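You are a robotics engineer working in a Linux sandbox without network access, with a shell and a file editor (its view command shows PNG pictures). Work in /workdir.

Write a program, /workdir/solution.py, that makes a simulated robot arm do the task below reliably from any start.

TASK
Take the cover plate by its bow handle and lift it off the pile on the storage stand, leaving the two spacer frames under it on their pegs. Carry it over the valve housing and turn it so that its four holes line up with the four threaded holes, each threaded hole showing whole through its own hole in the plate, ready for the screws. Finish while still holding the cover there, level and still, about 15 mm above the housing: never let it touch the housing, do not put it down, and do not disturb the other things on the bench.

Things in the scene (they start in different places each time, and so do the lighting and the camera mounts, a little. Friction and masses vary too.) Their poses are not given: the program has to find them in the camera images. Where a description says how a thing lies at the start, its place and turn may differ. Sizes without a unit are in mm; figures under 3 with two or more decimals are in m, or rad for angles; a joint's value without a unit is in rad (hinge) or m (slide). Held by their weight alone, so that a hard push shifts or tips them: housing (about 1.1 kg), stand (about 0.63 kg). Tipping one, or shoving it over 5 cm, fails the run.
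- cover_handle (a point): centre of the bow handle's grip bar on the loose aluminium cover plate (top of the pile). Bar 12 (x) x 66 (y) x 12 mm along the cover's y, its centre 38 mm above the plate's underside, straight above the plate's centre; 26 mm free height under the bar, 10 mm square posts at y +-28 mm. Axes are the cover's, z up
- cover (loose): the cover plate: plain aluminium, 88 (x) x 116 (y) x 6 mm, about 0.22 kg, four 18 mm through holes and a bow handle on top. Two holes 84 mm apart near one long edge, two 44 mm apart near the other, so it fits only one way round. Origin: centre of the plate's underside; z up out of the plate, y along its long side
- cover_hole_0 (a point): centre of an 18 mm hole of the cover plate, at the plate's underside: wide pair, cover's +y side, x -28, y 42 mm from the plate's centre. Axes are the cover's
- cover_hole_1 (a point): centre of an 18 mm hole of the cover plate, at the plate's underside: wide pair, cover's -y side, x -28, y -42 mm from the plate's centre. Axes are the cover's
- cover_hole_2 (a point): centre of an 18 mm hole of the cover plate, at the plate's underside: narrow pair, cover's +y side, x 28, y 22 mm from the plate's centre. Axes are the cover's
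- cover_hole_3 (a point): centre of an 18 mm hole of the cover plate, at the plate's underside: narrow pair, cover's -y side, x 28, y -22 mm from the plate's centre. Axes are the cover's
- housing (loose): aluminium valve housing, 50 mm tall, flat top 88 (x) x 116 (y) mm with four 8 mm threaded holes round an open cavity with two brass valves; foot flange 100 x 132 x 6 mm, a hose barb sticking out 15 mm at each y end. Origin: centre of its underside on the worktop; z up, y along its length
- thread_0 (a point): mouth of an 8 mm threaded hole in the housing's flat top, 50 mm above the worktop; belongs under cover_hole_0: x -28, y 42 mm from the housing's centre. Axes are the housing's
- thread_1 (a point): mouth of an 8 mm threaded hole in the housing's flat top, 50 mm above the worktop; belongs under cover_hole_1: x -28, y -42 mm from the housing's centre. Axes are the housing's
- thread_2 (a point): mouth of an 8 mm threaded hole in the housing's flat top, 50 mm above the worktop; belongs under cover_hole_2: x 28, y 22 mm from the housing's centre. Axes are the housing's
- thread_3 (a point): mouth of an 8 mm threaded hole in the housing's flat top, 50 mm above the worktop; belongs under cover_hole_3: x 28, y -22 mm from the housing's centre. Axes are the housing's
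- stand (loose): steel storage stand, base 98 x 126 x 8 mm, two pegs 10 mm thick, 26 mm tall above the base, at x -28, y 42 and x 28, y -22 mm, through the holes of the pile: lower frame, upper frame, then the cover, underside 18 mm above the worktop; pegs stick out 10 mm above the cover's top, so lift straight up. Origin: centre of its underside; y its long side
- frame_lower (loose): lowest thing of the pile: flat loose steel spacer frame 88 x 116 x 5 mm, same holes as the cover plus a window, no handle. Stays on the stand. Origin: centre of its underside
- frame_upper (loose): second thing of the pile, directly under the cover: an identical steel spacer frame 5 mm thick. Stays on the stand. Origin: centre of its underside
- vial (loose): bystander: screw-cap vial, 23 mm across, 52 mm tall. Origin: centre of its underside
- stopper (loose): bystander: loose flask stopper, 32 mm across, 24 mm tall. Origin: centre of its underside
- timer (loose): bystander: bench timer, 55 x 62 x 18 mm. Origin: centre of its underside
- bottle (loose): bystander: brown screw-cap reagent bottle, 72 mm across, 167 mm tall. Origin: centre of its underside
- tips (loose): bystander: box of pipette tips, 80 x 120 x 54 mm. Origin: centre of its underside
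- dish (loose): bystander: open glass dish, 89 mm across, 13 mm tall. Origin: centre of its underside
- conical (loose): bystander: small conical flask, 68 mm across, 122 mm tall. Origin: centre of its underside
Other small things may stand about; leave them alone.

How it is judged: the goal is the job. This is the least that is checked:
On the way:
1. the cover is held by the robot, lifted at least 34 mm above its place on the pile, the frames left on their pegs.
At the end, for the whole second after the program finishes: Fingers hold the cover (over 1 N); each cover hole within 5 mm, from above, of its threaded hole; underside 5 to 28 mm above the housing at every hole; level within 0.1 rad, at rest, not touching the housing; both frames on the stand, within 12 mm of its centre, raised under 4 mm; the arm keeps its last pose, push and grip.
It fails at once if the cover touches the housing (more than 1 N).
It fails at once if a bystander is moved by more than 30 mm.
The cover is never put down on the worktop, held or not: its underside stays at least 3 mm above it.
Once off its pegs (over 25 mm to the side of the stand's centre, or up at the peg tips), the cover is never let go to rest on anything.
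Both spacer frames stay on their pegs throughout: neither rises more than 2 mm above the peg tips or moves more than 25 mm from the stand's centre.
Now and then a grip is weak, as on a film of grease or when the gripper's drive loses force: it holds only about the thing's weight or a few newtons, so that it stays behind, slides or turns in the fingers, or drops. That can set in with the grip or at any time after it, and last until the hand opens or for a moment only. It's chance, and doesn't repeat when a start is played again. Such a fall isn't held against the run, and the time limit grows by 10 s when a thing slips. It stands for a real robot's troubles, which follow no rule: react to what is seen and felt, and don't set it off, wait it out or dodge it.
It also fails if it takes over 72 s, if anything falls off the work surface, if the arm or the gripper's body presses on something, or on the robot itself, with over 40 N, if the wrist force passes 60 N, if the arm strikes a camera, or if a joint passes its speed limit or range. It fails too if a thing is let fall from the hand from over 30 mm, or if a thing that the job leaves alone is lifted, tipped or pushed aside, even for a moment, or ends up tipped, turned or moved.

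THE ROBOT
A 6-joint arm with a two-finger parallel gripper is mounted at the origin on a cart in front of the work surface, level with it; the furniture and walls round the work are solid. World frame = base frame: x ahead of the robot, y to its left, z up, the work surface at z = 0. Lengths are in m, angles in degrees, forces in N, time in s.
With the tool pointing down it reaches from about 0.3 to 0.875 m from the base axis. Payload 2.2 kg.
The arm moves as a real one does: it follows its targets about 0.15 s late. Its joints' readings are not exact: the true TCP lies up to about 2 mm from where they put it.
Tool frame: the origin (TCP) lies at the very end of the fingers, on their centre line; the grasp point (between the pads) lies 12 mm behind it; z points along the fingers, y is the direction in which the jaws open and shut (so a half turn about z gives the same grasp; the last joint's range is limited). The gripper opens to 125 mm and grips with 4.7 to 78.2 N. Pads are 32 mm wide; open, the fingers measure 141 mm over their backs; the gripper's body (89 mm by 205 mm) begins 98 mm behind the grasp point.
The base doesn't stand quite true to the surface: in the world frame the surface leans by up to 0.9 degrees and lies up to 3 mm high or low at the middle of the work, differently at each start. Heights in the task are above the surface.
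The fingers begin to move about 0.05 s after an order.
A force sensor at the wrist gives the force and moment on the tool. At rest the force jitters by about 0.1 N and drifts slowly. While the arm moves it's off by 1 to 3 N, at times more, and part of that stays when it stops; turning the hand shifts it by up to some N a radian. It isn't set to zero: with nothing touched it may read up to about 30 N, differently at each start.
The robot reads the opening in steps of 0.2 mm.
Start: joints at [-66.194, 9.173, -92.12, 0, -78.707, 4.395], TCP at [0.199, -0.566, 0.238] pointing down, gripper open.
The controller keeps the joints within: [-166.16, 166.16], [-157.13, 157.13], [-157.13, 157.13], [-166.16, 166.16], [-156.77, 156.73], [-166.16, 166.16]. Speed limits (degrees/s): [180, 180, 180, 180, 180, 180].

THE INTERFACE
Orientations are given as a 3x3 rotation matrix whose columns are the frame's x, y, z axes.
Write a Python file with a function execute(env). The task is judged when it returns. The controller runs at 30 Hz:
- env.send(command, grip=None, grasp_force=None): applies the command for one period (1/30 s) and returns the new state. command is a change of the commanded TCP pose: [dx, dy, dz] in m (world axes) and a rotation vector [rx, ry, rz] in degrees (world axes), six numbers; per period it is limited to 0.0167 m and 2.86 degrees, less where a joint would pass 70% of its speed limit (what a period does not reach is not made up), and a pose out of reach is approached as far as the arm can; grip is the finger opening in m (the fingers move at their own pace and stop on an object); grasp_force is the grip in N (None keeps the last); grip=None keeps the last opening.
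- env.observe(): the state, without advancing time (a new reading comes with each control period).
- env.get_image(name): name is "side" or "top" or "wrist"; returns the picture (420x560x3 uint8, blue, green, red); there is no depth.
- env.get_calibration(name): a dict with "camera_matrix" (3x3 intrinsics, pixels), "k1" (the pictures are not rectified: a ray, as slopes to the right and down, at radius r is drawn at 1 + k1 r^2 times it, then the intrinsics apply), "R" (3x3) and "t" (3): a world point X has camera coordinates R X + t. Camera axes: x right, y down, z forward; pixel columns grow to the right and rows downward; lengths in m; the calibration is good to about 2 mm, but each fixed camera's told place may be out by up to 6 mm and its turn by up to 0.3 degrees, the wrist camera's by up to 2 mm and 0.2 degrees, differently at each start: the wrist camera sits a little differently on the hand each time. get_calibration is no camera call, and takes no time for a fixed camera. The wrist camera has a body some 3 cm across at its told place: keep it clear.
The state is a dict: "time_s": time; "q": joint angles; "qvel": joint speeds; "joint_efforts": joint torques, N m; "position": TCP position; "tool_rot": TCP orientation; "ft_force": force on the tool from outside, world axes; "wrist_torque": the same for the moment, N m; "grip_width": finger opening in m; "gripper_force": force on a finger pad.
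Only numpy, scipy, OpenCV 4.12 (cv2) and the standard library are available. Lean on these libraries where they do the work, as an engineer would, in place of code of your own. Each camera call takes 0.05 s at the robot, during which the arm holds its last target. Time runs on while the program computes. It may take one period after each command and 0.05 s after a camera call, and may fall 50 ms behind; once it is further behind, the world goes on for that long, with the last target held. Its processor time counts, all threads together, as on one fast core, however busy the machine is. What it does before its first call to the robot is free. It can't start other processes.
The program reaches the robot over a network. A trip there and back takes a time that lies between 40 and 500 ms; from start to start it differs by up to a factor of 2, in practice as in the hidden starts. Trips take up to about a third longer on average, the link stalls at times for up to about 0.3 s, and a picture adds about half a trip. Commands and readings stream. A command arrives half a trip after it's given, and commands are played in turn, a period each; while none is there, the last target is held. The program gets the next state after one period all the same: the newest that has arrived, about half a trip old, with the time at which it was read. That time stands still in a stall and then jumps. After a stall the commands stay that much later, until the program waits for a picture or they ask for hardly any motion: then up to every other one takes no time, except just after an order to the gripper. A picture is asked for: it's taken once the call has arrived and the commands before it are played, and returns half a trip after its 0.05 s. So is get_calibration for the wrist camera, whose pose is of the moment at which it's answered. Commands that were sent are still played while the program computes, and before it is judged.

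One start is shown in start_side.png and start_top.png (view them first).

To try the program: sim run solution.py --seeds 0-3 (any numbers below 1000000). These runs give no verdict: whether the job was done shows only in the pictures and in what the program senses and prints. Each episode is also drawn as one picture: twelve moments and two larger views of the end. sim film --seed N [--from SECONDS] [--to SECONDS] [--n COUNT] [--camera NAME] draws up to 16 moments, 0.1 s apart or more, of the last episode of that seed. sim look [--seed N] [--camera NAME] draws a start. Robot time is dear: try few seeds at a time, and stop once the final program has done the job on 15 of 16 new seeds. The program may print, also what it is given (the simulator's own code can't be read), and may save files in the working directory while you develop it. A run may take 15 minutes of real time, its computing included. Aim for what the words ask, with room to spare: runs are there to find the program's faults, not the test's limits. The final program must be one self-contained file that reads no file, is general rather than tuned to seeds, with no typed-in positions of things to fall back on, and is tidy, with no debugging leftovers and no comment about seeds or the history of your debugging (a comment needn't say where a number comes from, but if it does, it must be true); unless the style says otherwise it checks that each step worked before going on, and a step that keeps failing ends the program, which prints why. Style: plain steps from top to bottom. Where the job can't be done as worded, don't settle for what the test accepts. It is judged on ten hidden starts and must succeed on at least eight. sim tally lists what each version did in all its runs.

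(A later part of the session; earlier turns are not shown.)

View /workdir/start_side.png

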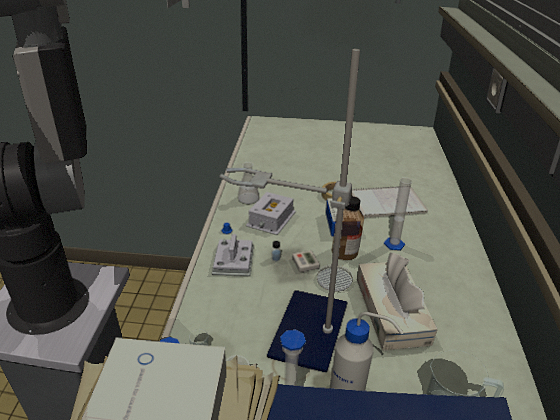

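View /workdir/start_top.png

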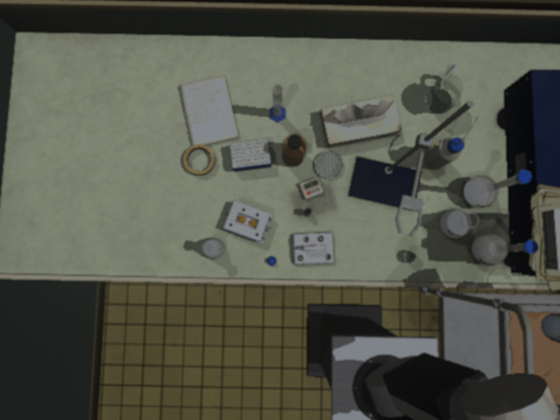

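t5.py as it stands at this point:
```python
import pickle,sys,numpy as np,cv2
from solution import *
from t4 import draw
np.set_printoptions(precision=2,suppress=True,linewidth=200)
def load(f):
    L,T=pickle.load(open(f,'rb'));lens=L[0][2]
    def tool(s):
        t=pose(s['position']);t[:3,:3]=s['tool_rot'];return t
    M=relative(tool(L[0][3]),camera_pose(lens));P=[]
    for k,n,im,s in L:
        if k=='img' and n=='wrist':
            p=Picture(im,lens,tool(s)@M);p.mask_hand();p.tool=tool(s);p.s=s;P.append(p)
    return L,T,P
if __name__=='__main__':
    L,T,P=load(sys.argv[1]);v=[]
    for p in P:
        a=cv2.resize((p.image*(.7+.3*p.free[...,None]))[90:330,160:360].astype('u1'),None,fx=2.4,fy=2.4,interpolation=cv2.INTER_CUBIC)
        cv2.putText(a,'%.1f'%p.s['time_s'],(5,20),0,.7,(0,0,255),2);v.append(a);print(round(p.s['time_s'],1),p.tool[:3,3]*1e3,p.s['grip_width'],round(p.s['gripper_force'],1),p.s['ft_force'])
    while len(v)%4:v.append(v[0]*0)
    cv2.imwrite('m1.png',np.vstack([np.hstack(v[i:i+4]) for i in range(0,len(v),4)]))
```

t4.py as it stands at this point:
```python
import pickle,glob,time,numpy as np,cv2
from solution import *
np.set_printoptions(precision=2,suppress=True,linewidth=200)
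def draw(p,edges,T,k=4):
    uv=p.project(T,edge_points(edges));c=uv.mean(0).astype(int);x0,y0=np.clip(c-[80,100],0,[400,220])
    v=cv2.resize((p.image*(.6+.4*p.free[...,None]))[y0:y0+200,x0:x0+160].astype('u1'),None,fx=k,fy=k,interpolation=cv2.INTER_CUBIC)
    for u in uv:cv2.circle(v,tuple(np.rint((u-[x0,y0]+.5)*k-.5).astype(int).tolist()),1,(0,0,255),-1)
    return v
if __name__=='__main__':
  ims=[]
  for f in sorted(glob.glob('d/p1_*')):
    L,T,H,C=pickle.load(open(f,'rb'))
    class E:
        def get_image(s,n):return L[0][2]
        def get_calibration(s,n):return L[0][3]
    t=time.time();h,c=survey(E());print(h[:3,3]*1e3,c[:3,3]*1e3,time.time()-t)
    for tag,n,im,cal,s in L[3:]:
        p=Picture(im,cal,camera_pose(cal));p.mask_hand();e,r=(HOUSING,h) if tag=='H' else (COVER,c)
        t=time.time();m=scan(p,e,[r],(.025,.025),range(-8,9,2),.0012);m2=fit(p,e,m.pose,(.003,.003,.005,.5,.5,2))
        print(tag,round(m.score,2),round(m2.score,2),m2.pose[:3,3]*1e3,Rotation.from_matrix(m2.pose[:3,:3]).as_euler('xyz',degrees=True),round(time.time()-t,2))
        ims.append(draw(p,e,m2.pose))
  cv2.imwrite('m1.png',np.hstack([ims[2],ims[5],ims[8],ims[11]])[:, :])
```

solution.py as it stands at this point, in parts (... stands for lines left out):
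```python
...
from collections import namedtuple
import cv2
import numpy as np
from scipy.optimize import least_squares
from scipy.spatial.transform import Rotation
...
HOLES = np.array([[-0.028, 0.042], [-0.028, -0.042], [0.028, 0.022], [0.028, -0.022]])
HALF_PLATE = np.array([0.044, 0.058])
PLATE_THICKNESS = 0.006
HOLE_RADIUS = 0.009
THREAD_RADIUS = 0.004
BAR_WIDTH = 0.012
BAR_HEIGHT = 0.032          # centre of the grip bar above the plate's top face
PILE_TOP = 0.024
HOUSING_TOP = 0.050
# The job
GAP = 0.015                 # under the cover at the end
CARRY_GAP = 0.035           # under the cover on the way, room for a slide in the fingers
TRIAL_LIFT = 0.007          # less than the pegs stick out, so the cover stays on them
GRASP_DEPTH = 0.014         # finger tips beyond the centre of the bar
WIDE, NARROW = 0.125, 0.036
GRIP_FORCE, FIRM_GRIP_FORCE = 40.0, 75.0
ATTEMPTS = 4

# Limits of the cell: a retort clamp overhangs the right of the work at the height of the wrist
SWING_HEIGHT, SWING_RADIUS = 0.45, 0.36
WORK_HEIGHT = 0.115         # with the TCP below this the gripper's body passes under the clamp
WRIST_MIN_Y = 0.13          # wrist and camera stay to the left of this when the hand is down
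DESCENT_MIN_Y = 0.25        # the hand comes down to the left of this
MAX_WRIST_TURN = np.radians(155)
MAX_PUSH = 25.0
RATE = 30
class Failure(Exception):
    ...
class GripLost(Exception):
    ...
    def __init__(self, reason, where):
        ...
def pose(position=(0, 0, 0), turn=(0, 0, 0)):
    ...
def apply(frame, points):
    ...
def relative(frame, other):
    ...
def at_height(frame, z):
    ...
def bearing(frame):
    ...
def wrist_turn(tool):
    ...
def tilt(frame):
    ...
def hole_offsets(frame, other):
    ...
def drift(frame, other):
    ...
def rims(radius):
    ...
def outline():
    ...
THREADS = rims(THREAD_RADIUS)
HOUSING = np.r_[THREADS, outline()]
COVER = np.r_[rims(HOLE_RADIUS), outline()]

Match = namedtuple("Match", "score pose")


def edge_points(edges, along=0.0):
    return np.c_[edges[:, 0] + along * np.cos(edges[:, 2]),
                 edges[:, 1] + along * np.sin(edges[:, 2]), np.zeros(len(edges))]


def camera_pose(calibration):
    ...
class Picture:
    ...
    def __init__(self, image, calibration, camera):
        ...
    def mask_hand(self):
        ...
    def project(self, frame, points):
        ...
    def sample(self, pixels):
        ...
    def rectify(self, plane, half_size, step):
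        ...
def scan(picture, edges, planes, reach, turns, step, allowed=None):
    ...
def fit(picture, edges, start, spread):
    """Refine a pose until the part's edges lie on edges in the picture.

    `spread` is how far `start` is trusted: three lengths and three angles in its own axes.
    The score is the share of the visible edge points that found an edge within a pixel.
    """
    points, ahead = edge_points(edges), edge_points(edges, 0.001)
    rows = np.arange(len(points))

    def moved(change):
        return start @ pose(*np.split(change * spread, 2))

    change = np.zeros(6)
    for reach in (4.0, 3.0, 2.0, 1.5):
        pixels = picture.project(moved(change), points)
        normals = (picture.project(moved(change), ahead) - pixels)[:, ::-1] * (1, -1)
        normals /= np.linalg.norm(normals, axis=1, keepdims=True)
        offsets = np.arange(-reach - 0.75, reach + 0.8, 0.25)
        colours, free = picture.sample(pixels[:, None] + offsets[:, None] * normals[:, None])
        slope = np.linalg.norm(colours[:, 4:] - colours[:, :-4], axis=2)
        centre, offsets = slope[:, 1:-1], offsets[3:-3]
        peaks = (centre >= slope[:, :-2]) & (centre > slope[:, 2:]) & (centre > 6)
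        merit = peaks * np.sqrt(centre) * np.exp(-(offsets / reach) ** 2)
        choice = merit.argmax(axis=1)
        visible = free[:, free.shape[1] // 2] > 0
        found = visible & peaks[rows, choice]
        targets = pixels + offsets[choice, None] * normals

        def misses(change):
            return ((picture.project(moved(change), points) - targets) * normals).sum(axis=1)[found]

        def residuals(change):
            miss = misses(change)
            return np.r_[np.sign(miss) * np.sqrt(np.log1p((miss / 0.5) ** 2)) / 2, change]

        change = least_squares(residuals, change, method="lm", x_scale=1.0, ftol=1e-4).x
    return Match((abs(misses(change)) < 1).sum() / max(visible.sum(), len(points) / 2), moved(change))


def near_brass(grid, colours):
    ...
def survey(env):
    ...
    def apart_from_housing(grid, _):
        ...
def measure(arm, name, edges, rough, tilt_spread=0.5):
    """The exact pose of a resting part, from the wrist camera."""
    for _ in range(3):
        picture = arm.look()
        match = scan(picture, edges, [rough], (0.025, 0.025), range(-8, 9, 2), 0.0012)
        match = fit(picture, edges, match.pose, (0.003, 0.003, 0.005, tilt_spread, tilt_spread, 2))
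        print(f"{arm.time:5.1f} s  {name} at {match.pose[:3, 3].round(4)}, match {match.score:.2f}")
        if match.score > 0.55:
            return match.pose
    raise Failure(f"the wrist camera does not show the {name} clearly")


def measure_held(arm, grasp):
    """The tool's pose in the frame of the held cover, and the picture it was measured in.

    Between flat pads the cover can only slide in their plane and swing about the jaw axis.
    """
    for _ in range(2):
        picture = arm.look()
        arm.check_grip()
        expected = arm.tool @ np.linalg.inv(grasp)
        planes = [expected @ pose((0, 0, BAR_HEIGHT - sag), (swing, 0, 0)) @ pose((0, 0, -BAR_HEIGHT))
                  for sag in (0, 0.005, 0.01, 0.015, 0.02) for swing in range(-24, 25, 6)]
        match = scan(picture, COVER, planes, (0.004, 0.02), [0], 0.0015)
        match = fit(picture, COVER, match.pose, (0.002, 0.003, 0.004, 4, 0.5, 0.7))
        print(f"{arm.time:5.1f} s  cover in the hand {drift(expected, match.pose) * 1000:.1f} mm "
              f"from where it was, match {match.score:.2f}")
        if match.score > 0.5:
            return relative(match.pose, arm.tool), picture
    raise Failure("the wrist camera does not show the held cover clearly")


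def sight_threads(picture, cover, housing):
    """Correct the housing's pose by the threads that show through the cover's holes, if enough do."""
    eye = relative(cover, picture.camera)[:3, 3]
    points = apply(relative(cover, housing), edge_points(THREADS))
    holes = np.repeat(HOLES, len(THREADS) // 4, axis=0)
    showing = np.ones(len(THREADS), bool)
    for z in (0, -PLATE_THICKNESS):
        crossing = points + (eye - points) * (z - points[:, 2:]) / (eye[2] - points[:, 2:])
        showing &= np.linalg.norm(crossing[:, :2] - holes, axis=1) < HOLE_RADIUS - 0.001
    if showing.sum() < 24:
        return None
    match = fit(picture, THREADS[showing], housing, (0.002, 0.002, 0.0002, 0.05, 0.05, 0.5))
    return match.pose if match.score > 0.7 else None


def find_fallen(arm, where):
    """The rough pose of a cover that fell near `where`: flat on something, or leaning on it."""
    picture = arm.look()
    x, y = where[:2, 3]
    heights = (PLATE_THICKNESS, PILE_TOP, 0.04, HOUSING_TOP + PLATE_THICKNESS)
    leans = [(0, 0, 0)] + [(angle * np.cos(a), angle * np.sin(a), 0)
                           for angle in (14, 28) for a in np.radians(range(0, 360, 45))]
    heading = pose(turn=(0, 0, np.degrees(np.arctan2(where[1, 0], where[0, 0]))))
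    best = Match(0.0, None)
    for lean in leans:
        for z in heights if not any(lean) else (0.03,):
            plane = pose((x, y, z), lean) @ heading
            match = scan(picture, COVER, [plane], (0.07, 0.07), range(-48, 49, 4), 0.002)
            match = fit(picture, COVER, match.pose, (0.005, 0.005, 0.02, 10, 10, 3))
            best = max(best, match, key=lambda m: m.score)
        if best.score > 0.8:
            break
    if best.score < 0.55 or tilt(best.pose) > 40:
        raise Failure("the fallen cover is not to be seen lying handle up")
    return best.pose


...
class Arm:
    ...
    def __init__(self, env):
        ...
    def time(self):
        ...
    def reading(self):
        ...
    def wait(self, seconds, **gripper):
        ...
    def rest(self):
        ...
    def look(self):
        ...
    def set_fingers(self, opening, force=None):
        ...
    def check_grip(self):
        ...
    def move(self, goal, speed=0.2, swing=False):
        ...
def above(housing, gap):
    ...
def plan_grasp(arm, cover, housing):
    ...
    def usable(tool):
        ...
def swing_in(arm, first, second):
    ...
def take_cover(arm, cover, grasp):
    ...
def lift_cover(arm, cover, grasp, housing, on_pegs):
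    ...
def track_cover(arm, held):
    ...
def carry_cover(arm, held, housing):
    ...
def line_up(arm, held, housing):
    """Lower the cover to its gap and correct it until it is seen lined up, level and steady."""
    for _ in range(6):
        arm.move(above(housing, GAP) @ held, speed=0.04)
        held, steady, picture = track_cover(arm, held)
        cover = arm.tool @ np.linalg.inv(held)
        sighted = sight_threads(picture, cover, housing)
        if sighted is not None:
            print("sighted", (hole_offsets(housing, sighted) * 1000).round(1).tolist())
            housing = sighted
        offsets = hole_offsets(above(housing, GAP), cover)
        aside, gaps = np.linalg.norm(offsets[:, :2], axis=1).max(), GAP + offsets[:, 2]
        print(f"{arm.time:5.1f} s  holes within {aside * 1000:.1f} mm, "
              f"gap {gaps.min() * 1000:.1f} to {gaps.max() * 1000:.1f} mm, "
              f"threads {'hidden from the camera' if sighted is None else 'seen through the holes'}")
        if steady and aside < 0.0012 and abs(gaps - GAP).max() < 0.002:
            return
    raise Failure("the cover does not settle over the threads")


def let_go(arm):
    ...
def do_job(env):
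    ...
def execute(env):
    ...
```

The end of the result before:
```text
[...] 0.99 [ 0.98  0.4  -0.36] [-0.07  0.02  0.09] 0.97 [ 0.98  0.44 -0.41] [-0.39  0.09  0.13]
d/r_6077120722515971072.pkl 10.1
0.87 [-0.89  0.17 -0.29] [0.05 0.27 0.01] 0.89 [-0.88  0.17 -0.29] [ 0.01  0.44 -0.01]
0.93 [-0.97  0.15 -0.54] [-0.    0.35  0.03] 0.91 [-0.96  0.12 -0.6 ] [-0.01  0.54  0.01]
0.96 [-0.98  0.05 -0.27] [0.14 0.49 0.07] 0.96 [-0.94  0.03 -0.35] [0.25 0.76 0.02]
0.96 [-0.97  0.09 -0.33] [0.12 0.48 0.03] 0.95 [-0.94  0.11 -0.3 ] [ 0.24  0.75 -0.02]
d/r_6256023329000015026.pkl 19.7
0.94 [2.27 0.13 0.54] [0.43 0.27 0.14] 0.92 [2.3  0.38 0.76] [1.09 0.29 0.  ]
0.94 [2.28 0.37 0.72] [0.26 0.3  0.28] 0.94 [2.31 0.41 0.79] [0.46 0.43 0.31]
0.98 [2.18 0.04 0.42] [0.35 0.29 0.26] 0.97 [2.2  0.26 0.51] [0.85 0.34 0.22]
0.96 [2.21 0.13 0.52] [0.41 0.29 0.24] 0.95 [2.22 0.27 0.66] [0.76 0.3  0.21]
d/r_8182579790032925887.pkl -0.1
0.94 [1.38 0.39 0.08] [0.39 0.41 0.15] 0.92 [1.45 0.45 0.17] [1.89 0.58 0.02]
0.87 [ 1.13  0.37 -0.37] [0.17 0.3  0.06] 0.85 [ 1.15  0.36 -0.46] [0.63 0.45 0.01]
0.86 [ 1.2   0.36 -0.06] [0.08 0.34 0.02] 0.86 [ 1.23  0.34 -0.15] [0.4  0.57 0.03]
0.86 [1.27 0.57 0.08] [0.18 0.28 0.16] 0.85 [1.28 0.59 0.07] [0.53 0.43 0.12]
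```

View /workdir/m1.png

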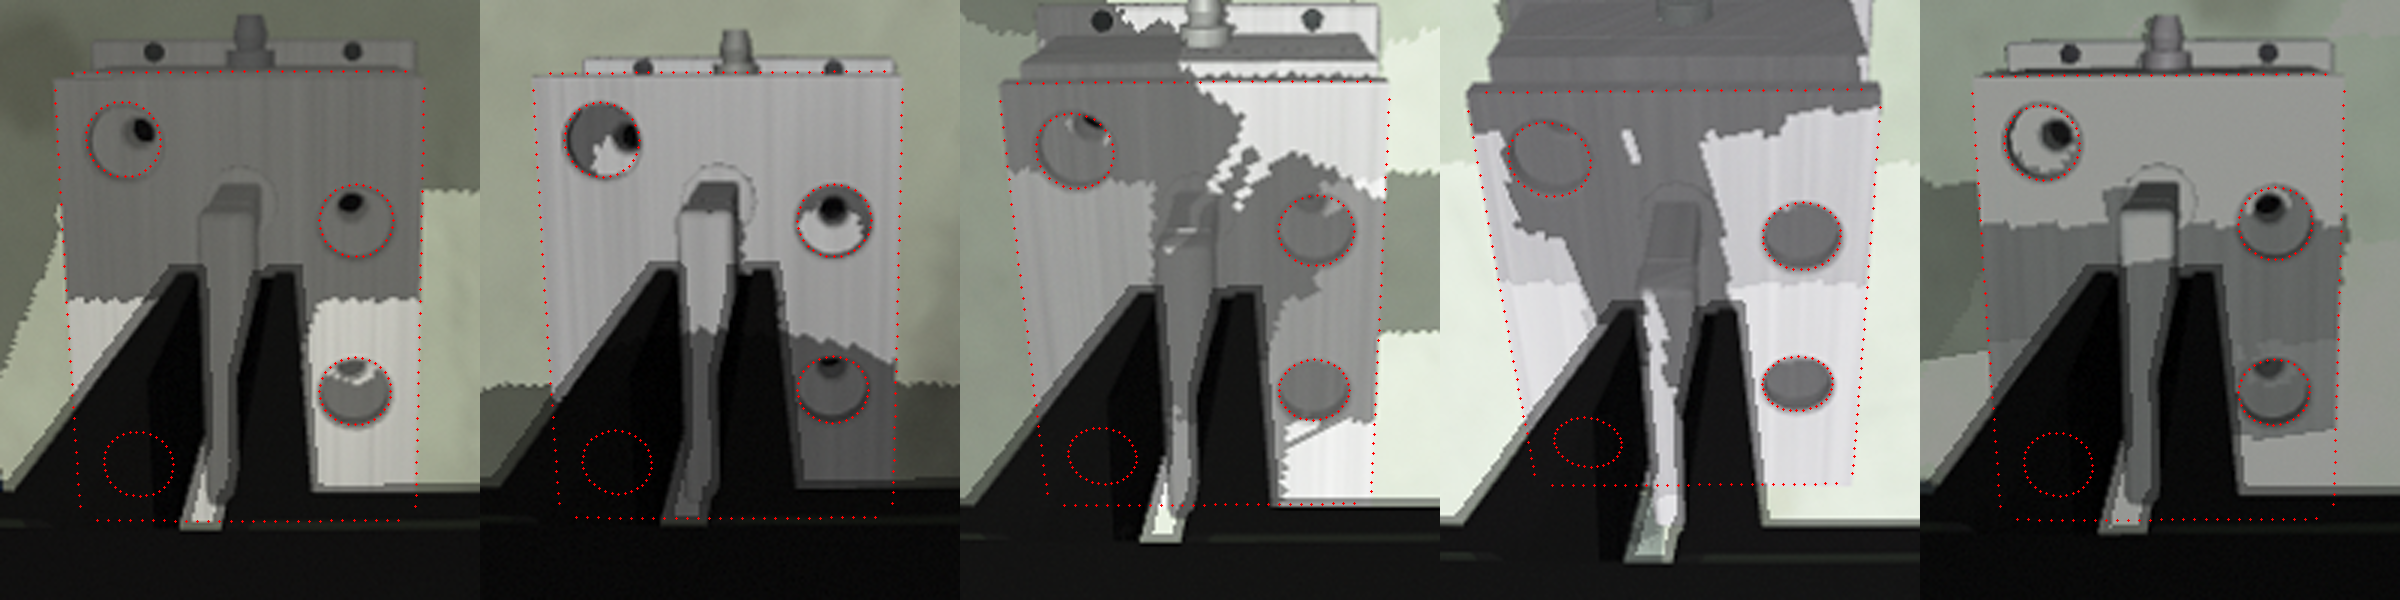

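```bash
cd /workdir; python3 - <<'E'
s=open('solution.py').read()
a=s.index("def measure_held");b=s.index("def sight_threads")
s=s[:a]+'''def match_held(picture, expected):
    """The held cover: where it is expected, unless a slip explains the picture clearly better.

    Between flat pads the cover can only slide in their plane and swing about the jaw axis.
    """
    firm = fit(picture, COVER, expected, (0.002, 0.0015, 0.0015, 0.5, 0.5, 0.7))
    planes = [expected @ pose((0, 0, BAR_HEIGHT - sag), (swing, 0, 0)) @ pose((0, 0, -BAR_HEIGHT))
              for sag in (0, 0.005, 0.01, 0.015, 0.02) for swing in range(-24, 25, 6)]
    slipped = []
    for match in (firm, scan(picture, COVER, planes, (0.004, 0.02), [0], 0.0015)):
        for _ in range(2):
            match = fit(picture, COVER, match.pose, (0.002, 0.01, 0.01, 15, 0.3, 0.5))
        slipped.append(match)
    best = max(slipped, key=lambda match: match.score)
    return best if best.score > firm.score + 0.04 else firm


def measure_held(arm, grasp):
    """The tool's pose in the frame of the held cover, and the picture it was measured in."""
    for _ in range(3):
        picture = arm.look()
        arm.check_grip()
        expected = arm.tool @ np.linalg.inv(grasp)
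        match = match_held(picture, expected)
        print(f"{arm.time:5.1f} s  cover in the hand {drift(expected, match.pose) * 1000:.1f} mm "
              f"from where it was, match {match.score:.2f}")
        if match.score > MIN_MATCH:
            return relative(match.pose, arm.tool), picture
    raise Failure("the wrist camera does not show the held cover clearly")


'''+s[b:]
s=s.replace("""    return Match((abs(misses(change)) < 1).sum() / max(visible.sum(), len(points) / 2), moved(change))""","""    hits = np.exp(-(misses(change) / 0.8) ** 2).sum()
    return Match(hits / max(visible.sum(), len(points) / 2), moved(change))""")
s=s.replace("The score is the share of the visible edge points that found an edge within a pixel.","The score is about the share of the visible edge points that lie on an edge.")
s=s.replace("ATTEMPTS = 4\n","ATTEMPTS = 4\nMIN_MATCH = 0.55\n").replace("match.score > 0.55","match.score > MIN_MATCH").replace("best.score < 0.55","best.score < MIN_MATCH")
open('solution.py','w').write(s)
E
cat > t7.py <<'E'
import glob,numpy as np,cv2,time
from solution import *
from t5 import load
rng=np.random.default_rng(0);E=[]
for f in sorted(glob.glob('d/r_*')):
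    L,T,P=load(f);P=[p for p in P if .009<p.s['grip_width']<.014]
    t=P[0].tool;lean=np.degrees(np.arcsin(-t[2,0]))
    grasp=pose((0,0,BAR_HEIGHT),(180-lean,0,0))@pose((0,0,GRASP_DEPTH),(0,0,-90));print(f,round(lean,1))
    for p in P:
        e=p.tool@np.linalg.inv(grasp);m=fit(p,COVER,e,(.002,.0015,.0015,.5,.5,.7));t=time.time();m1=match_held(p,e);o=['%.2f %.1f (%.2fs)|'%(m.score,drift(m.pose,m1.pose)*1e3,time.time()-t)]
        for sag,sw,y in [(.003,0,0),(.007,0,0),(.015,0,0),(0,3,0),(0,-6,0),(.005,10,.003),(.011,-15,-.005)]:
            S=pose((0,y,BAR_HEIGHT-sag),(sw,0,0))@pose((0,0,-BAR_HEIGHT))
            q=match_held(p,m.pose@np.linalg.inv(S));d=hole_offsets(m.pose,q.pose)*1e3
            o.append('%.2f %.1f/%.1f '%(q.score,np.linalg.norm(d[:,:2],axis=1).max(),abs(d[:,2]).max()))
        o.append('| wrong %.2f'%fit(p,COVER,m.pose@pose((.012,.02,0),(0,0,20)),(.002,.01,.01,15,.3,.5)).score)
        print(*o)
E
python3 t7.py; python3 t4.py
```

```text
d/r_1464032289463347102.pkl -0.1
0.84 0.0 (0.37s)| 0.85 0.1/0.5  0.82 0.2/0.9  0.85 0.0/0.3  0.86 0.0/0.2  0.85 0.0/0.3  0.85 0.1/0.2  0.85 0.0/0.3  | wrong 0.16
0.83 0.0 (0.44s)| 0.83 0.1/0.4  0.82 0.2/0.9  0.82 0.0/0.2  0.83 0.1/0.5  0.82 0.1/0.3  0.83 0.0/0.3  0.83 0.1/0.2  | wrong 0.12
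0.78 0.0 (0.42s)| 0.78 0.1/0.3  0.75 0.1/1.1  0.77 1.3/0.7  0.76 0.2/2.3  0.78 1.3/1.0  0.77 1.2/0.7  0.77 1.2/0.7  | wrong 0.13
0.78 0.0 (0.45s)| 0.78 0.1/0.5  0.79 0.2/0.8  0.78 0.2/0.9  0.78 0.2/0.9  0.78 0.2/0.9  0.74 1.4/1.6  0.78 0.1/0.7  | wrong 0.15
d/r_2752570064896003145.pkl -0.1
0.73 0.0 (0.45s)| 0.74 0.0/0.4  0.69 0.3/1.1  0.73 0.1/0.7  0.74 0.2/0.7  0.73 0.1/0.8  0.73 0.1/0.7  0.73 0.1/0.8  | wrong 0.20
0.66 0.0 (0.46s)| 0.67 0.1/0.4  0.67 0.4/1.0  0.68 0.4/1.0  0.70 0.5/1.1  0.68 0.3/1.1  0.68 0.3/1.2  0.68 0.3/1.0  | wrong 0.16
0.83 0.0 (0.42s)| 0.83 0.1/0.4  0.81 0.1/0.7  0.79 1.1/2.4  0.82 0.0/0.2  0.73 0.9/4.9  0.82 0.0/0.0  0.82 0.0/0.1  | wrong 0.23
0.83 0.0 (0.40s)| 0.83 0.1/0.3  0.81 0.1/0.8  0.77 0.4/4.7  0.79 1.0/2.0  0.77 0.4/4.7  0.77 0.4/4.7  0.82 0.2/0.1  | wrong 0.19
0.82 0.0 (0.43s)| 0.82 0.1/0.3  0.80 0.1/0.7  0.77 0.4/4.5  0.81 0.0/0.1  0.77 0.4/4.5  0.81 0.0/0.1  0.77 0.4/4.5  | wrong 0.21
0.73 0.0 (0.44s)| 0.72 0.1/0.7  0.71 0.2/1.3  0.74 0.1/1.1  0.72 0.1/2.3  0.74 0.1/1.0  0.69 0.2/2.3  0.74 0.0/0.9  | wrong 0.22
0.81 0.0 (0.44s)| 0.79 0.1/0.3  0.77 0.1/0.8  0.80 1.1/2.4  0.80 1.1/2.3  0.66 2.2/0.8  0.80 0.0/0.1  0.80 0.1/0.0  | wrong 0.22
0.77 0.0 (0.44s)| 0.78 0.1/0.5  0.75 0.2/0.9  0.79 0.1/0.6  0.75 0.1/2.0  0.78 0.1/0.6  0.78 0.1/0.7  0.72 2.7/10.9  | wrong 0.22
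0.82 0.0 (0.44s)| 0.81 0.1/0.3  0.79 0.1/0.7  0.77 0.5/4.9  0.81 0.1/0.4  0.76 0.4/4.6  0.75 0.5/4.9  0.75 0.5/4.7  | wrong 0.15
d/r_6077120722515971072.pkl 10.1
0.76 0.0 (0.46s)| 0.77 0.2/0.5  0.76 0.4/1.0  0.76 0.0/0.1  0.78 0.1/0.5  0.77 0.1/0.1  0.77 0.0/0.2  0.77 0.1/0.3  | wrong 0.21
0.78 0.0 (0.38s)| 0.77 0.1/0.4  0.76 0.4/0.9  0.77 0.0/0.2  0.79 0.1/0.2  0.78 0.0/0.1  0.78 0.1/0.3  0.77 0.1/0.3  | wrong 0.16
0.81 0.0 (0.42s)| 0.82 0.1/0.4  0.80 0.2/0.7  0.78 1.1/1.3  0.83 0.2/0.4  0.80 0.1/0.5  0.82 0.1/0.2  0.82 0.1/0.2  | wrong 0.19
0.82 0.0 (0.41s)| 0.83 0.1/0.4  0.81 0.3/0.7  0.82 1.0/1.5  0.83 0.2/0.5  0.83 0.1/0.1  0.83 1.0/1.5  0.82 1.1/1.5  | wrong 0.20
d/r_6256023329000015026.pkl 19.7
0.78 0.0 (0.47s)| 0.79 0.3/0.6  0.76 0.7/1.0  0.80 0.3/0.7  0.80 0.3/0.9  0.80 0.3/0.7  0.80 0.4/0.8  0.80 0.4/0.8  | wrong 0.16
0.77 0.0 (0.45s)| 0.79 0.2/0.6  0.79 0.1/0.7  0.79 0.1/0.4  0.79 0.1/0.4  0.79 0.1/0.4  0.79 0.1/0.3  0.79 0.1/0.4  | wrong 0.22
0.83 0.0 (0.42s)| 0.83 0.2/0.4  0.83 0.3/0.7  0.83 0.2/0.4  0.83 0.2/0.4  0.83 0.2/0.4  0.84 0.2/0.4  0.84 0.2/0.4  | wrong 0.19
0.82 0.0 (0.39s)| 0.82 0.2/0.4  0.81 0.3/0.7  0.82 0.2/0.4  0.82 0.1/0.3  0.82 0.2/0.4  0.82 0.2/0.4  0.83 0.1/0.4  | wrong 0.24
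d/r_8182579790032925887.pkl -0.1
0.73 0.0 (0.44s)| 0.81 1.3/1.3  0.81 1.3/1.2  0.76 0.2/1.3  0.78 0.3/1.4  0.80 1.3/1.2  0.76 0.2/1.3  0.80 1.3/1.3  | wrong 0.16
0.71 0.0 (0.46s)| 0.71 0.1/0.6  0.74 0.1/0.4  0.75 1.2/1.5  0.72 0.1/0.4  0.76 1.2/1.3  0.68 0.4/4.9  0.71 0.1/0.4  | wrong 0.14
0.73 0.0 (0.46s)| 0.72 0.1/0.5  0.73 0.1/0.9  0.73 0.1/0.3  0.75 0.1/0.5  0.69 0.4/5.1  0.73 0.0/0.3  0.68 2.0/0.8  | wrong 0.14
0.73 0.0 (0.41s)| 0.73 0.1/0.5  0.71 0.2/1.0  0.74 0.1/0.4  0.74 0.1/0.5  0.74 0.1/0.4  0.74 0.1/0.4  0.73 0.1/0.4  | wrong 0.17
[400. 387.  50.] [463. 171.  24.] 1.9428257942199707
H 0.81 0.73 [409.5  385.3   48.52] [  0.    -0.06 -32.59] 0.08
H 0.75 0.82 [408.98 385.76  48.36] [ -0.04  -0.23 -32.51] 0.07
H 0.72 0.78 [408.84 385.96  47.72] [ -0.06  -0.27 -32.55] 0.07
C 0.87 0.75 [475.65 170.3   28.64] [  0.06  -0.11 -25.16] 0.08
C 0.91 0.76 [474.53 170.01  24.82] [  0.06  -0.15 -24.93] 0.07
C 0.85 0.71 [474.37 170.36  23.35] [ -0.12  -0.11 -24.82] 0.08
[448. 393.  50.] [433. 186.  24.] 1.931840419769287
H 0.76 0.79 [450.6  394.17  56.08] [-0.02  0.08 -8.78] 0.08
H 0.68 0.86 [450.57 394.35  56.99] [ 0.03  0.   -8.58] 0.07
H 0.62 0.77 [450.77 394.74  56.89] [ 0.08  0.07 -8.56] 0.08
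C 0.81 0.68 [433.3 189.6  32.5] [  0.01  -0.03 -11.84] 0.09
C 0.76 0.74 [432.46 189.12  29.56] [ -0.07   0.12 -11.7 ] 0.09
C 0.64 0.66 [432.02 189.18  29.09] [  0.12   0.12 -11.45] 0.1
```

```bash
cd /workdir; python3 - <<'E'
s=open('solution.py').read()
a=s.index("    firm = fit(picture, COVER, expected");b=s.index("def measure_held")
s=s[:a]+'''    def loose_fit(start):
        return fit(picture, COVER, start, (0.002, 0.01, 0.01, 15, 0.3, 0.5))

    firm = fit(picture, COVER, expected, (0.002, 0.0015, 0.0015, 0.5, 0.5, 0.7))
    planes = [expected @ pose((0, 0, BAR_HEIGHT - sag), (swing, 0, 0)) @ pose((0, 0, -BAR_HEIGHT))
              for sag in (0, 0.005, 0.01, 0.015, 0.02) for swing in range(-24, 25, 6)]
    scanned = scan(picture, COVER, planes, (0.004, 0.02), [0], 0.0015)
    slipped = best_of(loose_fit(match.pose) for match in (firm, scanned))
    # A hole's lower rim can pass for its upper one, so try again from either side of that tilt.
    slipped = best_of(loose_fit(slipped.pose @ pose(turn=(swing, 0, 0))) for swing in (-10, -5, 0, 5, 10))
    return slipped if slipped.score > firm.score + 0.04 else firm


'''+s[b:]
s=s.replace('''def edge_points(''','''def best_of(matches):
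    return max(matches, key=lambda match: match.score)


def edge_points(''')
s=s.replace("best = max(best, match, key=lambda m: m.score)","best = best_of((best, match))").replace("if best.score > 0.8:","if best.score > 0.68:")
s=s.replace("MIN_MATCH = 0.55","MIN_MATCH = 0.45").replace("match.score > 0.7 else None","match.score > 0.55 else None")
s=s.replace("""abs(gaps - GAP).max() < 0.002:
""","""abs(gaps - GAP).max() < 0.0025:
            arm.wait(0)
            arm.check_grip()
""")
open('solution.py','w').write(s)
E
python3 t7.py | cut -c1-140
cat > mk.py <<'E'
import sys
cond=sys.argv[1]; opening=sys.argv[2] if len(sys.argv)>2 else '0.02'; n=sys.argv[3] if len(sys.argv)>3 else '6'
open('dev.py','w').write(open('solution.py').read()+open('wrap.txt').read()+f'''
def HOOK(s,g,f):
    if not s.T: s.p0=None;s.k=0;return g,f
    r=s.T[-1][3]
    if s.p0 is None and r['gripper_force']>10: s.p0=r['position'];s.t0=r['time_s']
    if s.p0 is None: return g,f
    d=r['position']-s.p0;h=np.hypot(*d[:2]);z=d[2];t=r['time_s']-s.t0
    if s.k==0 and ({cond}): s.k=1;print('INJECT',r['time_s']);return {opening},f
    if s.k: s.k+=1
    if s.k=={n}: return 0.0,f
    return g,f
''')
E
python3 mk.py "z>0.05"; sim run dev.py --seeds 35;python3 mk.py "h>0.07"; sim run dev.py --seeds 1;
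```

```text
d/r_1464032289463347102.pkl -0.1
0.84 0.0 (0.52s)| 0.85 0.1/0.5  0.82 0.2/0.9  0.86 0.0/0.3  0.86 0.0/0.3  0.86 0.0/0.3  0.86 0.0/0.3  0.86 0.0/0.3  | wrong 0.16
0.83 0.0 (0.51s)| 0.83 0.1/0.4  0.82 0.2/0.9  0.83 0.0/0.3  0.83 0.1/0.5  0.83 0.0/0.3  0.83 0.0/0.3  0.83 0.0/0.2  | wrong 0.12
0.78 0.0 (0.65s)| 0.78 0.1/0.3  0.75 0.1/1.1  0.78 0.1/1.0  0.76 0.2/2.3  0.78 1.3/0.7  0.78 1.3/0.7  0.77 1.2/0.7  | wrong 0.13
0.78 0.0 (0.60s)| 0.78 0.1/0.5  0.78 0.1/0.7  0.78 0.2/0.8  0.79 0.2/0.9  0.79 0.2/0.7  0.75 1.6/2.0  0.79 0.2/0.8  | wrong 0.15
d/r_2752570064896003145.pkl -0.1
0.73 0.0 (0.54s)| 0.74 0.0/0.4  0.74 0.1/0.6  0.74 0.1/0.8  0.75 0.1/0.6  0.74 0.1/0.8  0.74 0.1/0.8  0.74 0.1/0.8  | wrong 0.20
0.66 0.0 (0.57s)| 0.67 0.1/0.4  0.67 0.4/1.0  0.69 0.3/1.2  0.71 0.5/1.0  0.67 0.4/1.2  0.68 0.3/1.1  0.68 0.4/1.1  | wrong 0.16
0.83 0.0 (0.52s)| 0.83 0.1/0.4  0.81 0.1/0.7  0.81 0.2/0.3  0.83 0.0/0.3  0.79 0.3/0.4  0.83 0.0/0.2  0.84 0.0/0.1  | wrong 0.23
0.83 0.0 (0.55s)| 0.83 0.1/0.3  0.81 0.1/0.8  0.82 0.1/0.1  0.80 1.1/2.0  0.82 0.1/0.1  0.82 0.1/0.1  0.82 0.1/0.1  | wrong 0.19
0.82 0.0 (0.49s)| 0.82 0.1/0.3  0.80 0.1/0.7  0.82 0.0/0.1  0.81 0.0/0.1  0.81 0.0/0.1  0.81 0.0/0.1  0.82 0.0/0.1  | wrong 0.21
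0.73 0.0 (0.53s)| 0.72 0.1/0.7  0.71 0.2/1.3  0.74 0.1/1.3  0.72 0.1/2.3  0.74 0.1/1.0  0.74 0.1/1.2  0.74 0.1/1.2  | wrong 0.22
0.81 0.0 (0.52s)| 0.79 0.1/0.3  0.77 0.1/0.8  0.75 0.5/4.7  0.81 1.1/2.2  0.75 0.5/4.7  0.81 0.1/0.1  0.80 0.1/0.0  | wrong 0.22
0.77 0.0 (0.54s)| 0.78 0.1/0.5  0.75 0.2/0.9  0.79 0.1/0.7  0.75 0.1/2.0  0.78 0.1/0.6  0.79 0.1/0.7  0.72 2.7/10.9  | wrong 0.22
0.82 0.0 (0.53s)| 0.81 0.1/0.3  0.79 0.1/0.7  0.81 0.1/0.3  0.81 0.1/0.5  0.81 0.1/0.4  0.75 0.5/4.9  0.80 0.1/0.4  | wrong 0.15
d/r_6077120722515971072.pkl 10.1
0.76 0.0 (0.61s)| 0.77 0.2/0.5  0.76 0.4/1.0  0.77 0.1/0.2  0.78 0.1/0.5  0.77 0.1/0.2  0.77 0.1/0.2  0.77 0.0/0.1  | wrong 0.21
0.78 0.0 (0.49s)| 0.77 0.1/0.4  0.76 0.4/0.9  0.78 0.1/0.3  0.79 0.1/0.4  0.79 0.1/0.1  0.79 0.1/0.3  0.79 0.1/0.2  | wrong 0.16
0.81 0.0 (0.51s)| 0.82 0.1/0.4  0.80 0.2/0.7  0.82 0.1/0.3  0.84 0.2/0.5  0.82 0.1/0.2  0.83 0.1/0.2  0.82 0.1/0.2  | wrong 0.19
0.82 0.0 (0.55s)| 0.83 0.1/0.4  0.81 0.3/0.7  0.83 0.1/0.2  0.84 0.2/0.4  0.83 0.1/0.2  0.83 0.1/0.2  0.83 0.0/0.2  | wrong 0.20
d/r_6256023329000015026.pkl 19.7
0.78 0.0 (0.51s)| 0.79 0.3/0.6  0.76 0.7/1.0  0.80 0.3/0.7  0.80 0.3/0.8  0.80 0.3/0.7  0.80 0.4/0.8  0.80 0.4/0.8  | wrong 0.16
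0.77 0.0 (0.52s)| 0.79 0.2/0.6  0.79 0.1/0.7  0.80 0.0/0.5  0.79 0.0/0.5  0.79 0.1/0.5  0.79 0.0/0.4  0.80 0.1/0.4  | wrong 0.22
0.83 0.0 (0.54s)| 0.83 0.2/0.4  0.83 0.3/0.7  0.84 0.2/0.4  0.84 0.1/0.3  0.84 0.2/0.4  0.84 0.2/0.4  0.84 0.2/0.4  | wrong 0.19
0.82 0.0 (0.52s)| 0.82 0.2/0.4  0.81 0.3/0.7  0.83 0.2/0.4  0.82 0.2/0.4  0.83 0.1/0.3  0.83 0.1/0.4  0.83 0.1/0.3  | wrong 0.24
d/r_8182579790032925887.pkl -0.1
0.73 0.0 (0.52s)| 0.81 1.3/1.2  0.81 1.3/1.2  0.76 0.2/1.3  0.78 0.3/1.4  0.81 1.3/1.2  0.76 0.2/1.3  0.81 1.3/1.3  | wrong 0.16
0.71 0.0 (0.55s)| 0.71 0.1/0.6  0.74 0.1/0.4  0.75 1.2/1.5  0.73 0.1/0.4  0.76 1.2/1.3  0.72 0.0/0.3  0.72 0.1/0.3  | wrong 0.14
0.73 0.0 (0.64s)| 0.72 0.1/0.5  0.73 0.1/0.9  0.75 1.0/1.3  0.75 0.1/0.5  0.74 1.0/1.3  0.73 0.1/0.4  0.72 1.2/2.8  | wrong 0.14
0.73 0.0 (0.51s)| 0.73 0.1/0.5  0.71 0.2/1.0  0.74 0.1/0.4  0.74 0.1/0.5  0.74 0.1/0.4  0.74 0.1/0.4  0.74 0.1/0.4  | wrong 0.17
seed 35: ran (42.98 s, 2.88 s of it while the program computed)
  peaks (forces smoothed over 0.04 s; joint_speed as a share of its limit): {'wrist_N': 2.91, 'joint_speed': 0.19}
  printed:
     10.9 s  housing at [0.4488 0.2141 0.0496], match 0.87
     14.2 s  cover at [0.5667 0.3814 0.0258], match 0.76
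     19.6 s  cover in the hand 2.1 mm from where it was, match 0.67
    INJECT 21.0417
     21.8 s  the cover slipped out of the fingers
     26.2 s  cover at [0.5673 0.3817 0.0259], match 0.78
     31.4 s  cover in the hand 1.9 mm from where it was, match 0.70
     33.8 s  cover in the hand 0.5 mm from where it was, match 0.67
     36.8 s  cover in the hand 1.7 mm from where it was, match 0.70
     38.9 s  cover in the hand 1.5 mm from where it was, match 0.80
    sighted [[0.1, 0.3, -0.0], [0.2, 0.3, -0.0], [0.1, 0.4, -0.0], [0.2, 0.4, -0.0]]
     38.9 s  holes within 1.3 mm, gap 15.0 to 16.5 mm, threads seen through the holes
     40.7 s  cover in the hand 0.3 mm from where it was, match 0.79
    sighted [[0.5, -0.1, 0.0], [0.4, -0.1, 0.0], [0.5, -0.2, 0.0], [0.5, -0.2, 0.0]]
     40.7 s  holes within 0.7 mm, gap 14.9 to 15.1 mm, threads seen through the holes
    Done: holding the cover lined up over the housing.
    d/r_2752570064896003145.pkl
seed 35 drawn, picture: /workdir/pics/film_9_35.png
1 run
seed 1: ran (44.4 s, 4.06 s of it while the program computed)
  peaks (forces smoothed over 0.04 s; joint_speed as a share of its limit): {'wrist_N': 2.87, 'joint_speed': 0.31}
  printed:
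     11.1 s  housing at [0.4827 0.1849 0.0526], match 0.87
     14.5 s  cover at [0.4623 0.3739 0.0266], match 0.78
     19.8 s  cover in the hand 1.2 mm from where it was, match 0.74
     22.2 s  cover in the hand 0.4 mm from where it was, match 0.70
    INJECT 23.6917
     25.1 s  the cover slipped out of the fingers
     30.9 s  cover at [0.4801 0.1977 0.0576], match 0.63
     36.4 s  cover in the hand 0.9 mm from where it was, match 0.72
     38.1 s  cover in the hand 0.9 mm from where it was, match 0.74
     39.9 s  cover in the hand 0.6 mm from where it was, match 0.77
     42.0 s  cover in the hand 2.0 mm from where it was, match 0.77
    sighted [[0.0, 0.1, -0.0], [0.1, 0.1, -0.0], [0.0, 0.1, -0.0], [0.1, 0.1, -0.0]]
     42.0 s  holes within 0.7 mm, gap 14.1 to 17.1 mm, threads seen through the holes
    Done: holding the cover lined up over the housing.
    d/r_9002974277023933428.pkl
seed 1 drawn, picture: /workdir/pics/film_10_1.png
1 run
```

```bash
cd /workdir; python3 mk.py "h>0.012 and z>0.04"; sim run dev.py --seeds 1; python3 mk.py "h>0.003 and z>0.04"; sim run dev.py --seeds 2; python3 mk.py "t>0.05" 0.014 70; sim run dev.py --seeds 3
```

```text
seed 1: ran (31.26 s, 2.95 s of it while the program computed)
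  peaks (forces smoothed over 0.04 s; joint_speed as a share of its limit): {'wrist_N': 3.0, 'joint_speed': 0.31}
  printed:
     11.2 s  housing at [0.4828 0.1849 0.0526], match 0.88
     14.5 s  cover at [0.4623 0.3739 0.0268], match 0.77
     19.9 s  cover in the hand 1.3 mm from where it was, match 0.76
     22.2 s  cover in the hand 0.5 mm from where it was, match 0.68
    INJECT 23.4083
     25.2 s  the cover slipped out of the fingers
    Stopped: the fallen cover is not to be seen lying handle up.
    d/r_9002974277023933428.pkl
seed 1 drawn, picture: /workdir/pics/film_11_1.png
1 run
seed 2: ran (46.04 s, 3.09 s of it while the program computed)
  peaks (forces smoothed over 0.04 s; joint_speed as a share of its limit): {'wrist_N': 4.22, 'joint_speed': 0.24}
  printed:
     10.8 s  housing at [0.4772 0.4067 0.051 ], match 0.89
     14.2 s  cover at [0.4249 0.2196 0.0226], match 0.79
     20.2 s  cover in the hand 1.1 mm from where it was, match 0.76
     22.9 s  cover in the hand 0.7 mm from where it was, match 0.73
    INJECT 23.8917
     24.8 s  the cover slipped out of the fingers
     30.0 s  cover at [0.4584 0.2813 0.0297], match 0.81
     36.0 s  cover in the hand 1.1 mm from where it was, match 0.74
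     38.5 s  cover in the hand 0.3 mm from where it was, match 0.76
     41.0 s  cover in the hand 0.6 mm from where it was, match 0.79
     43.2 s  cover in the hand 0.8 mm from where it was, match 0.78
    sighted [[0.1, -0.0, -0.0], [-0.1, -0.0, -0.0], [0.0, -0.2, -0.0], [-0.1, -0.2, -0.0]]
     43.2 s  holes within 0.6 mm, gap 14.9 to 15.4 mm, threads seen through the holes
    Done: holding the cover lined up over the housing.
    d/r_540020718883108557.pkl
seed 2 drawn, picture: /workdir/pics/film_12_2.png
1 run
seed 3: ran (44.27 s, 3.05 s of it while the program computed)
  peaks (forces smoothed over 0.04 s; joint_speed as a share of its limit): {'wrist_N': 3.75, 'joint_speed': 0.25}
  printed:
     11.2 s  housing at [0.4635 0.2122 0.0482], match 0.64
     14.9 s  cover at [0.4176 0.4311 0.0217], match 0.76
    INJECT 19.1167
     20.8 s  cover in the hand 6.9 mm from where it was, match 0.80
     21.6 s  the cover stayed behind
     27.2 s  cover at [0.4176 0.431  0.0212], match 0.77
     33.2 s  cover in the hand 1.0 mm from where it was, match 0.69
     35.9 s  cover in the hand 1.2 mm from where it was, match 0.65
     39.3 s  cover in the hand 2.0 mm from where it was, match 0.60
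     41.6 s  cover in the hand 0.4 mm from where it was, match 0.61
    sighted [[-0.3, 0.4, -0.0], [-0.2, 0.4, -0.0], [-0.3, 0.5, -0.0], [-0.2, 0.5, -0.0]]
     41.6 s  holes within 0.7 mm, gap 14.9 to 14.9 mm, threads seen through the holes
    Done: holding the cover lined up over the housing.
    d/r_1433385379013839066.pkl
seed 3 drawn, picture: /workdir/pics/film_13_3.png
1 run
```

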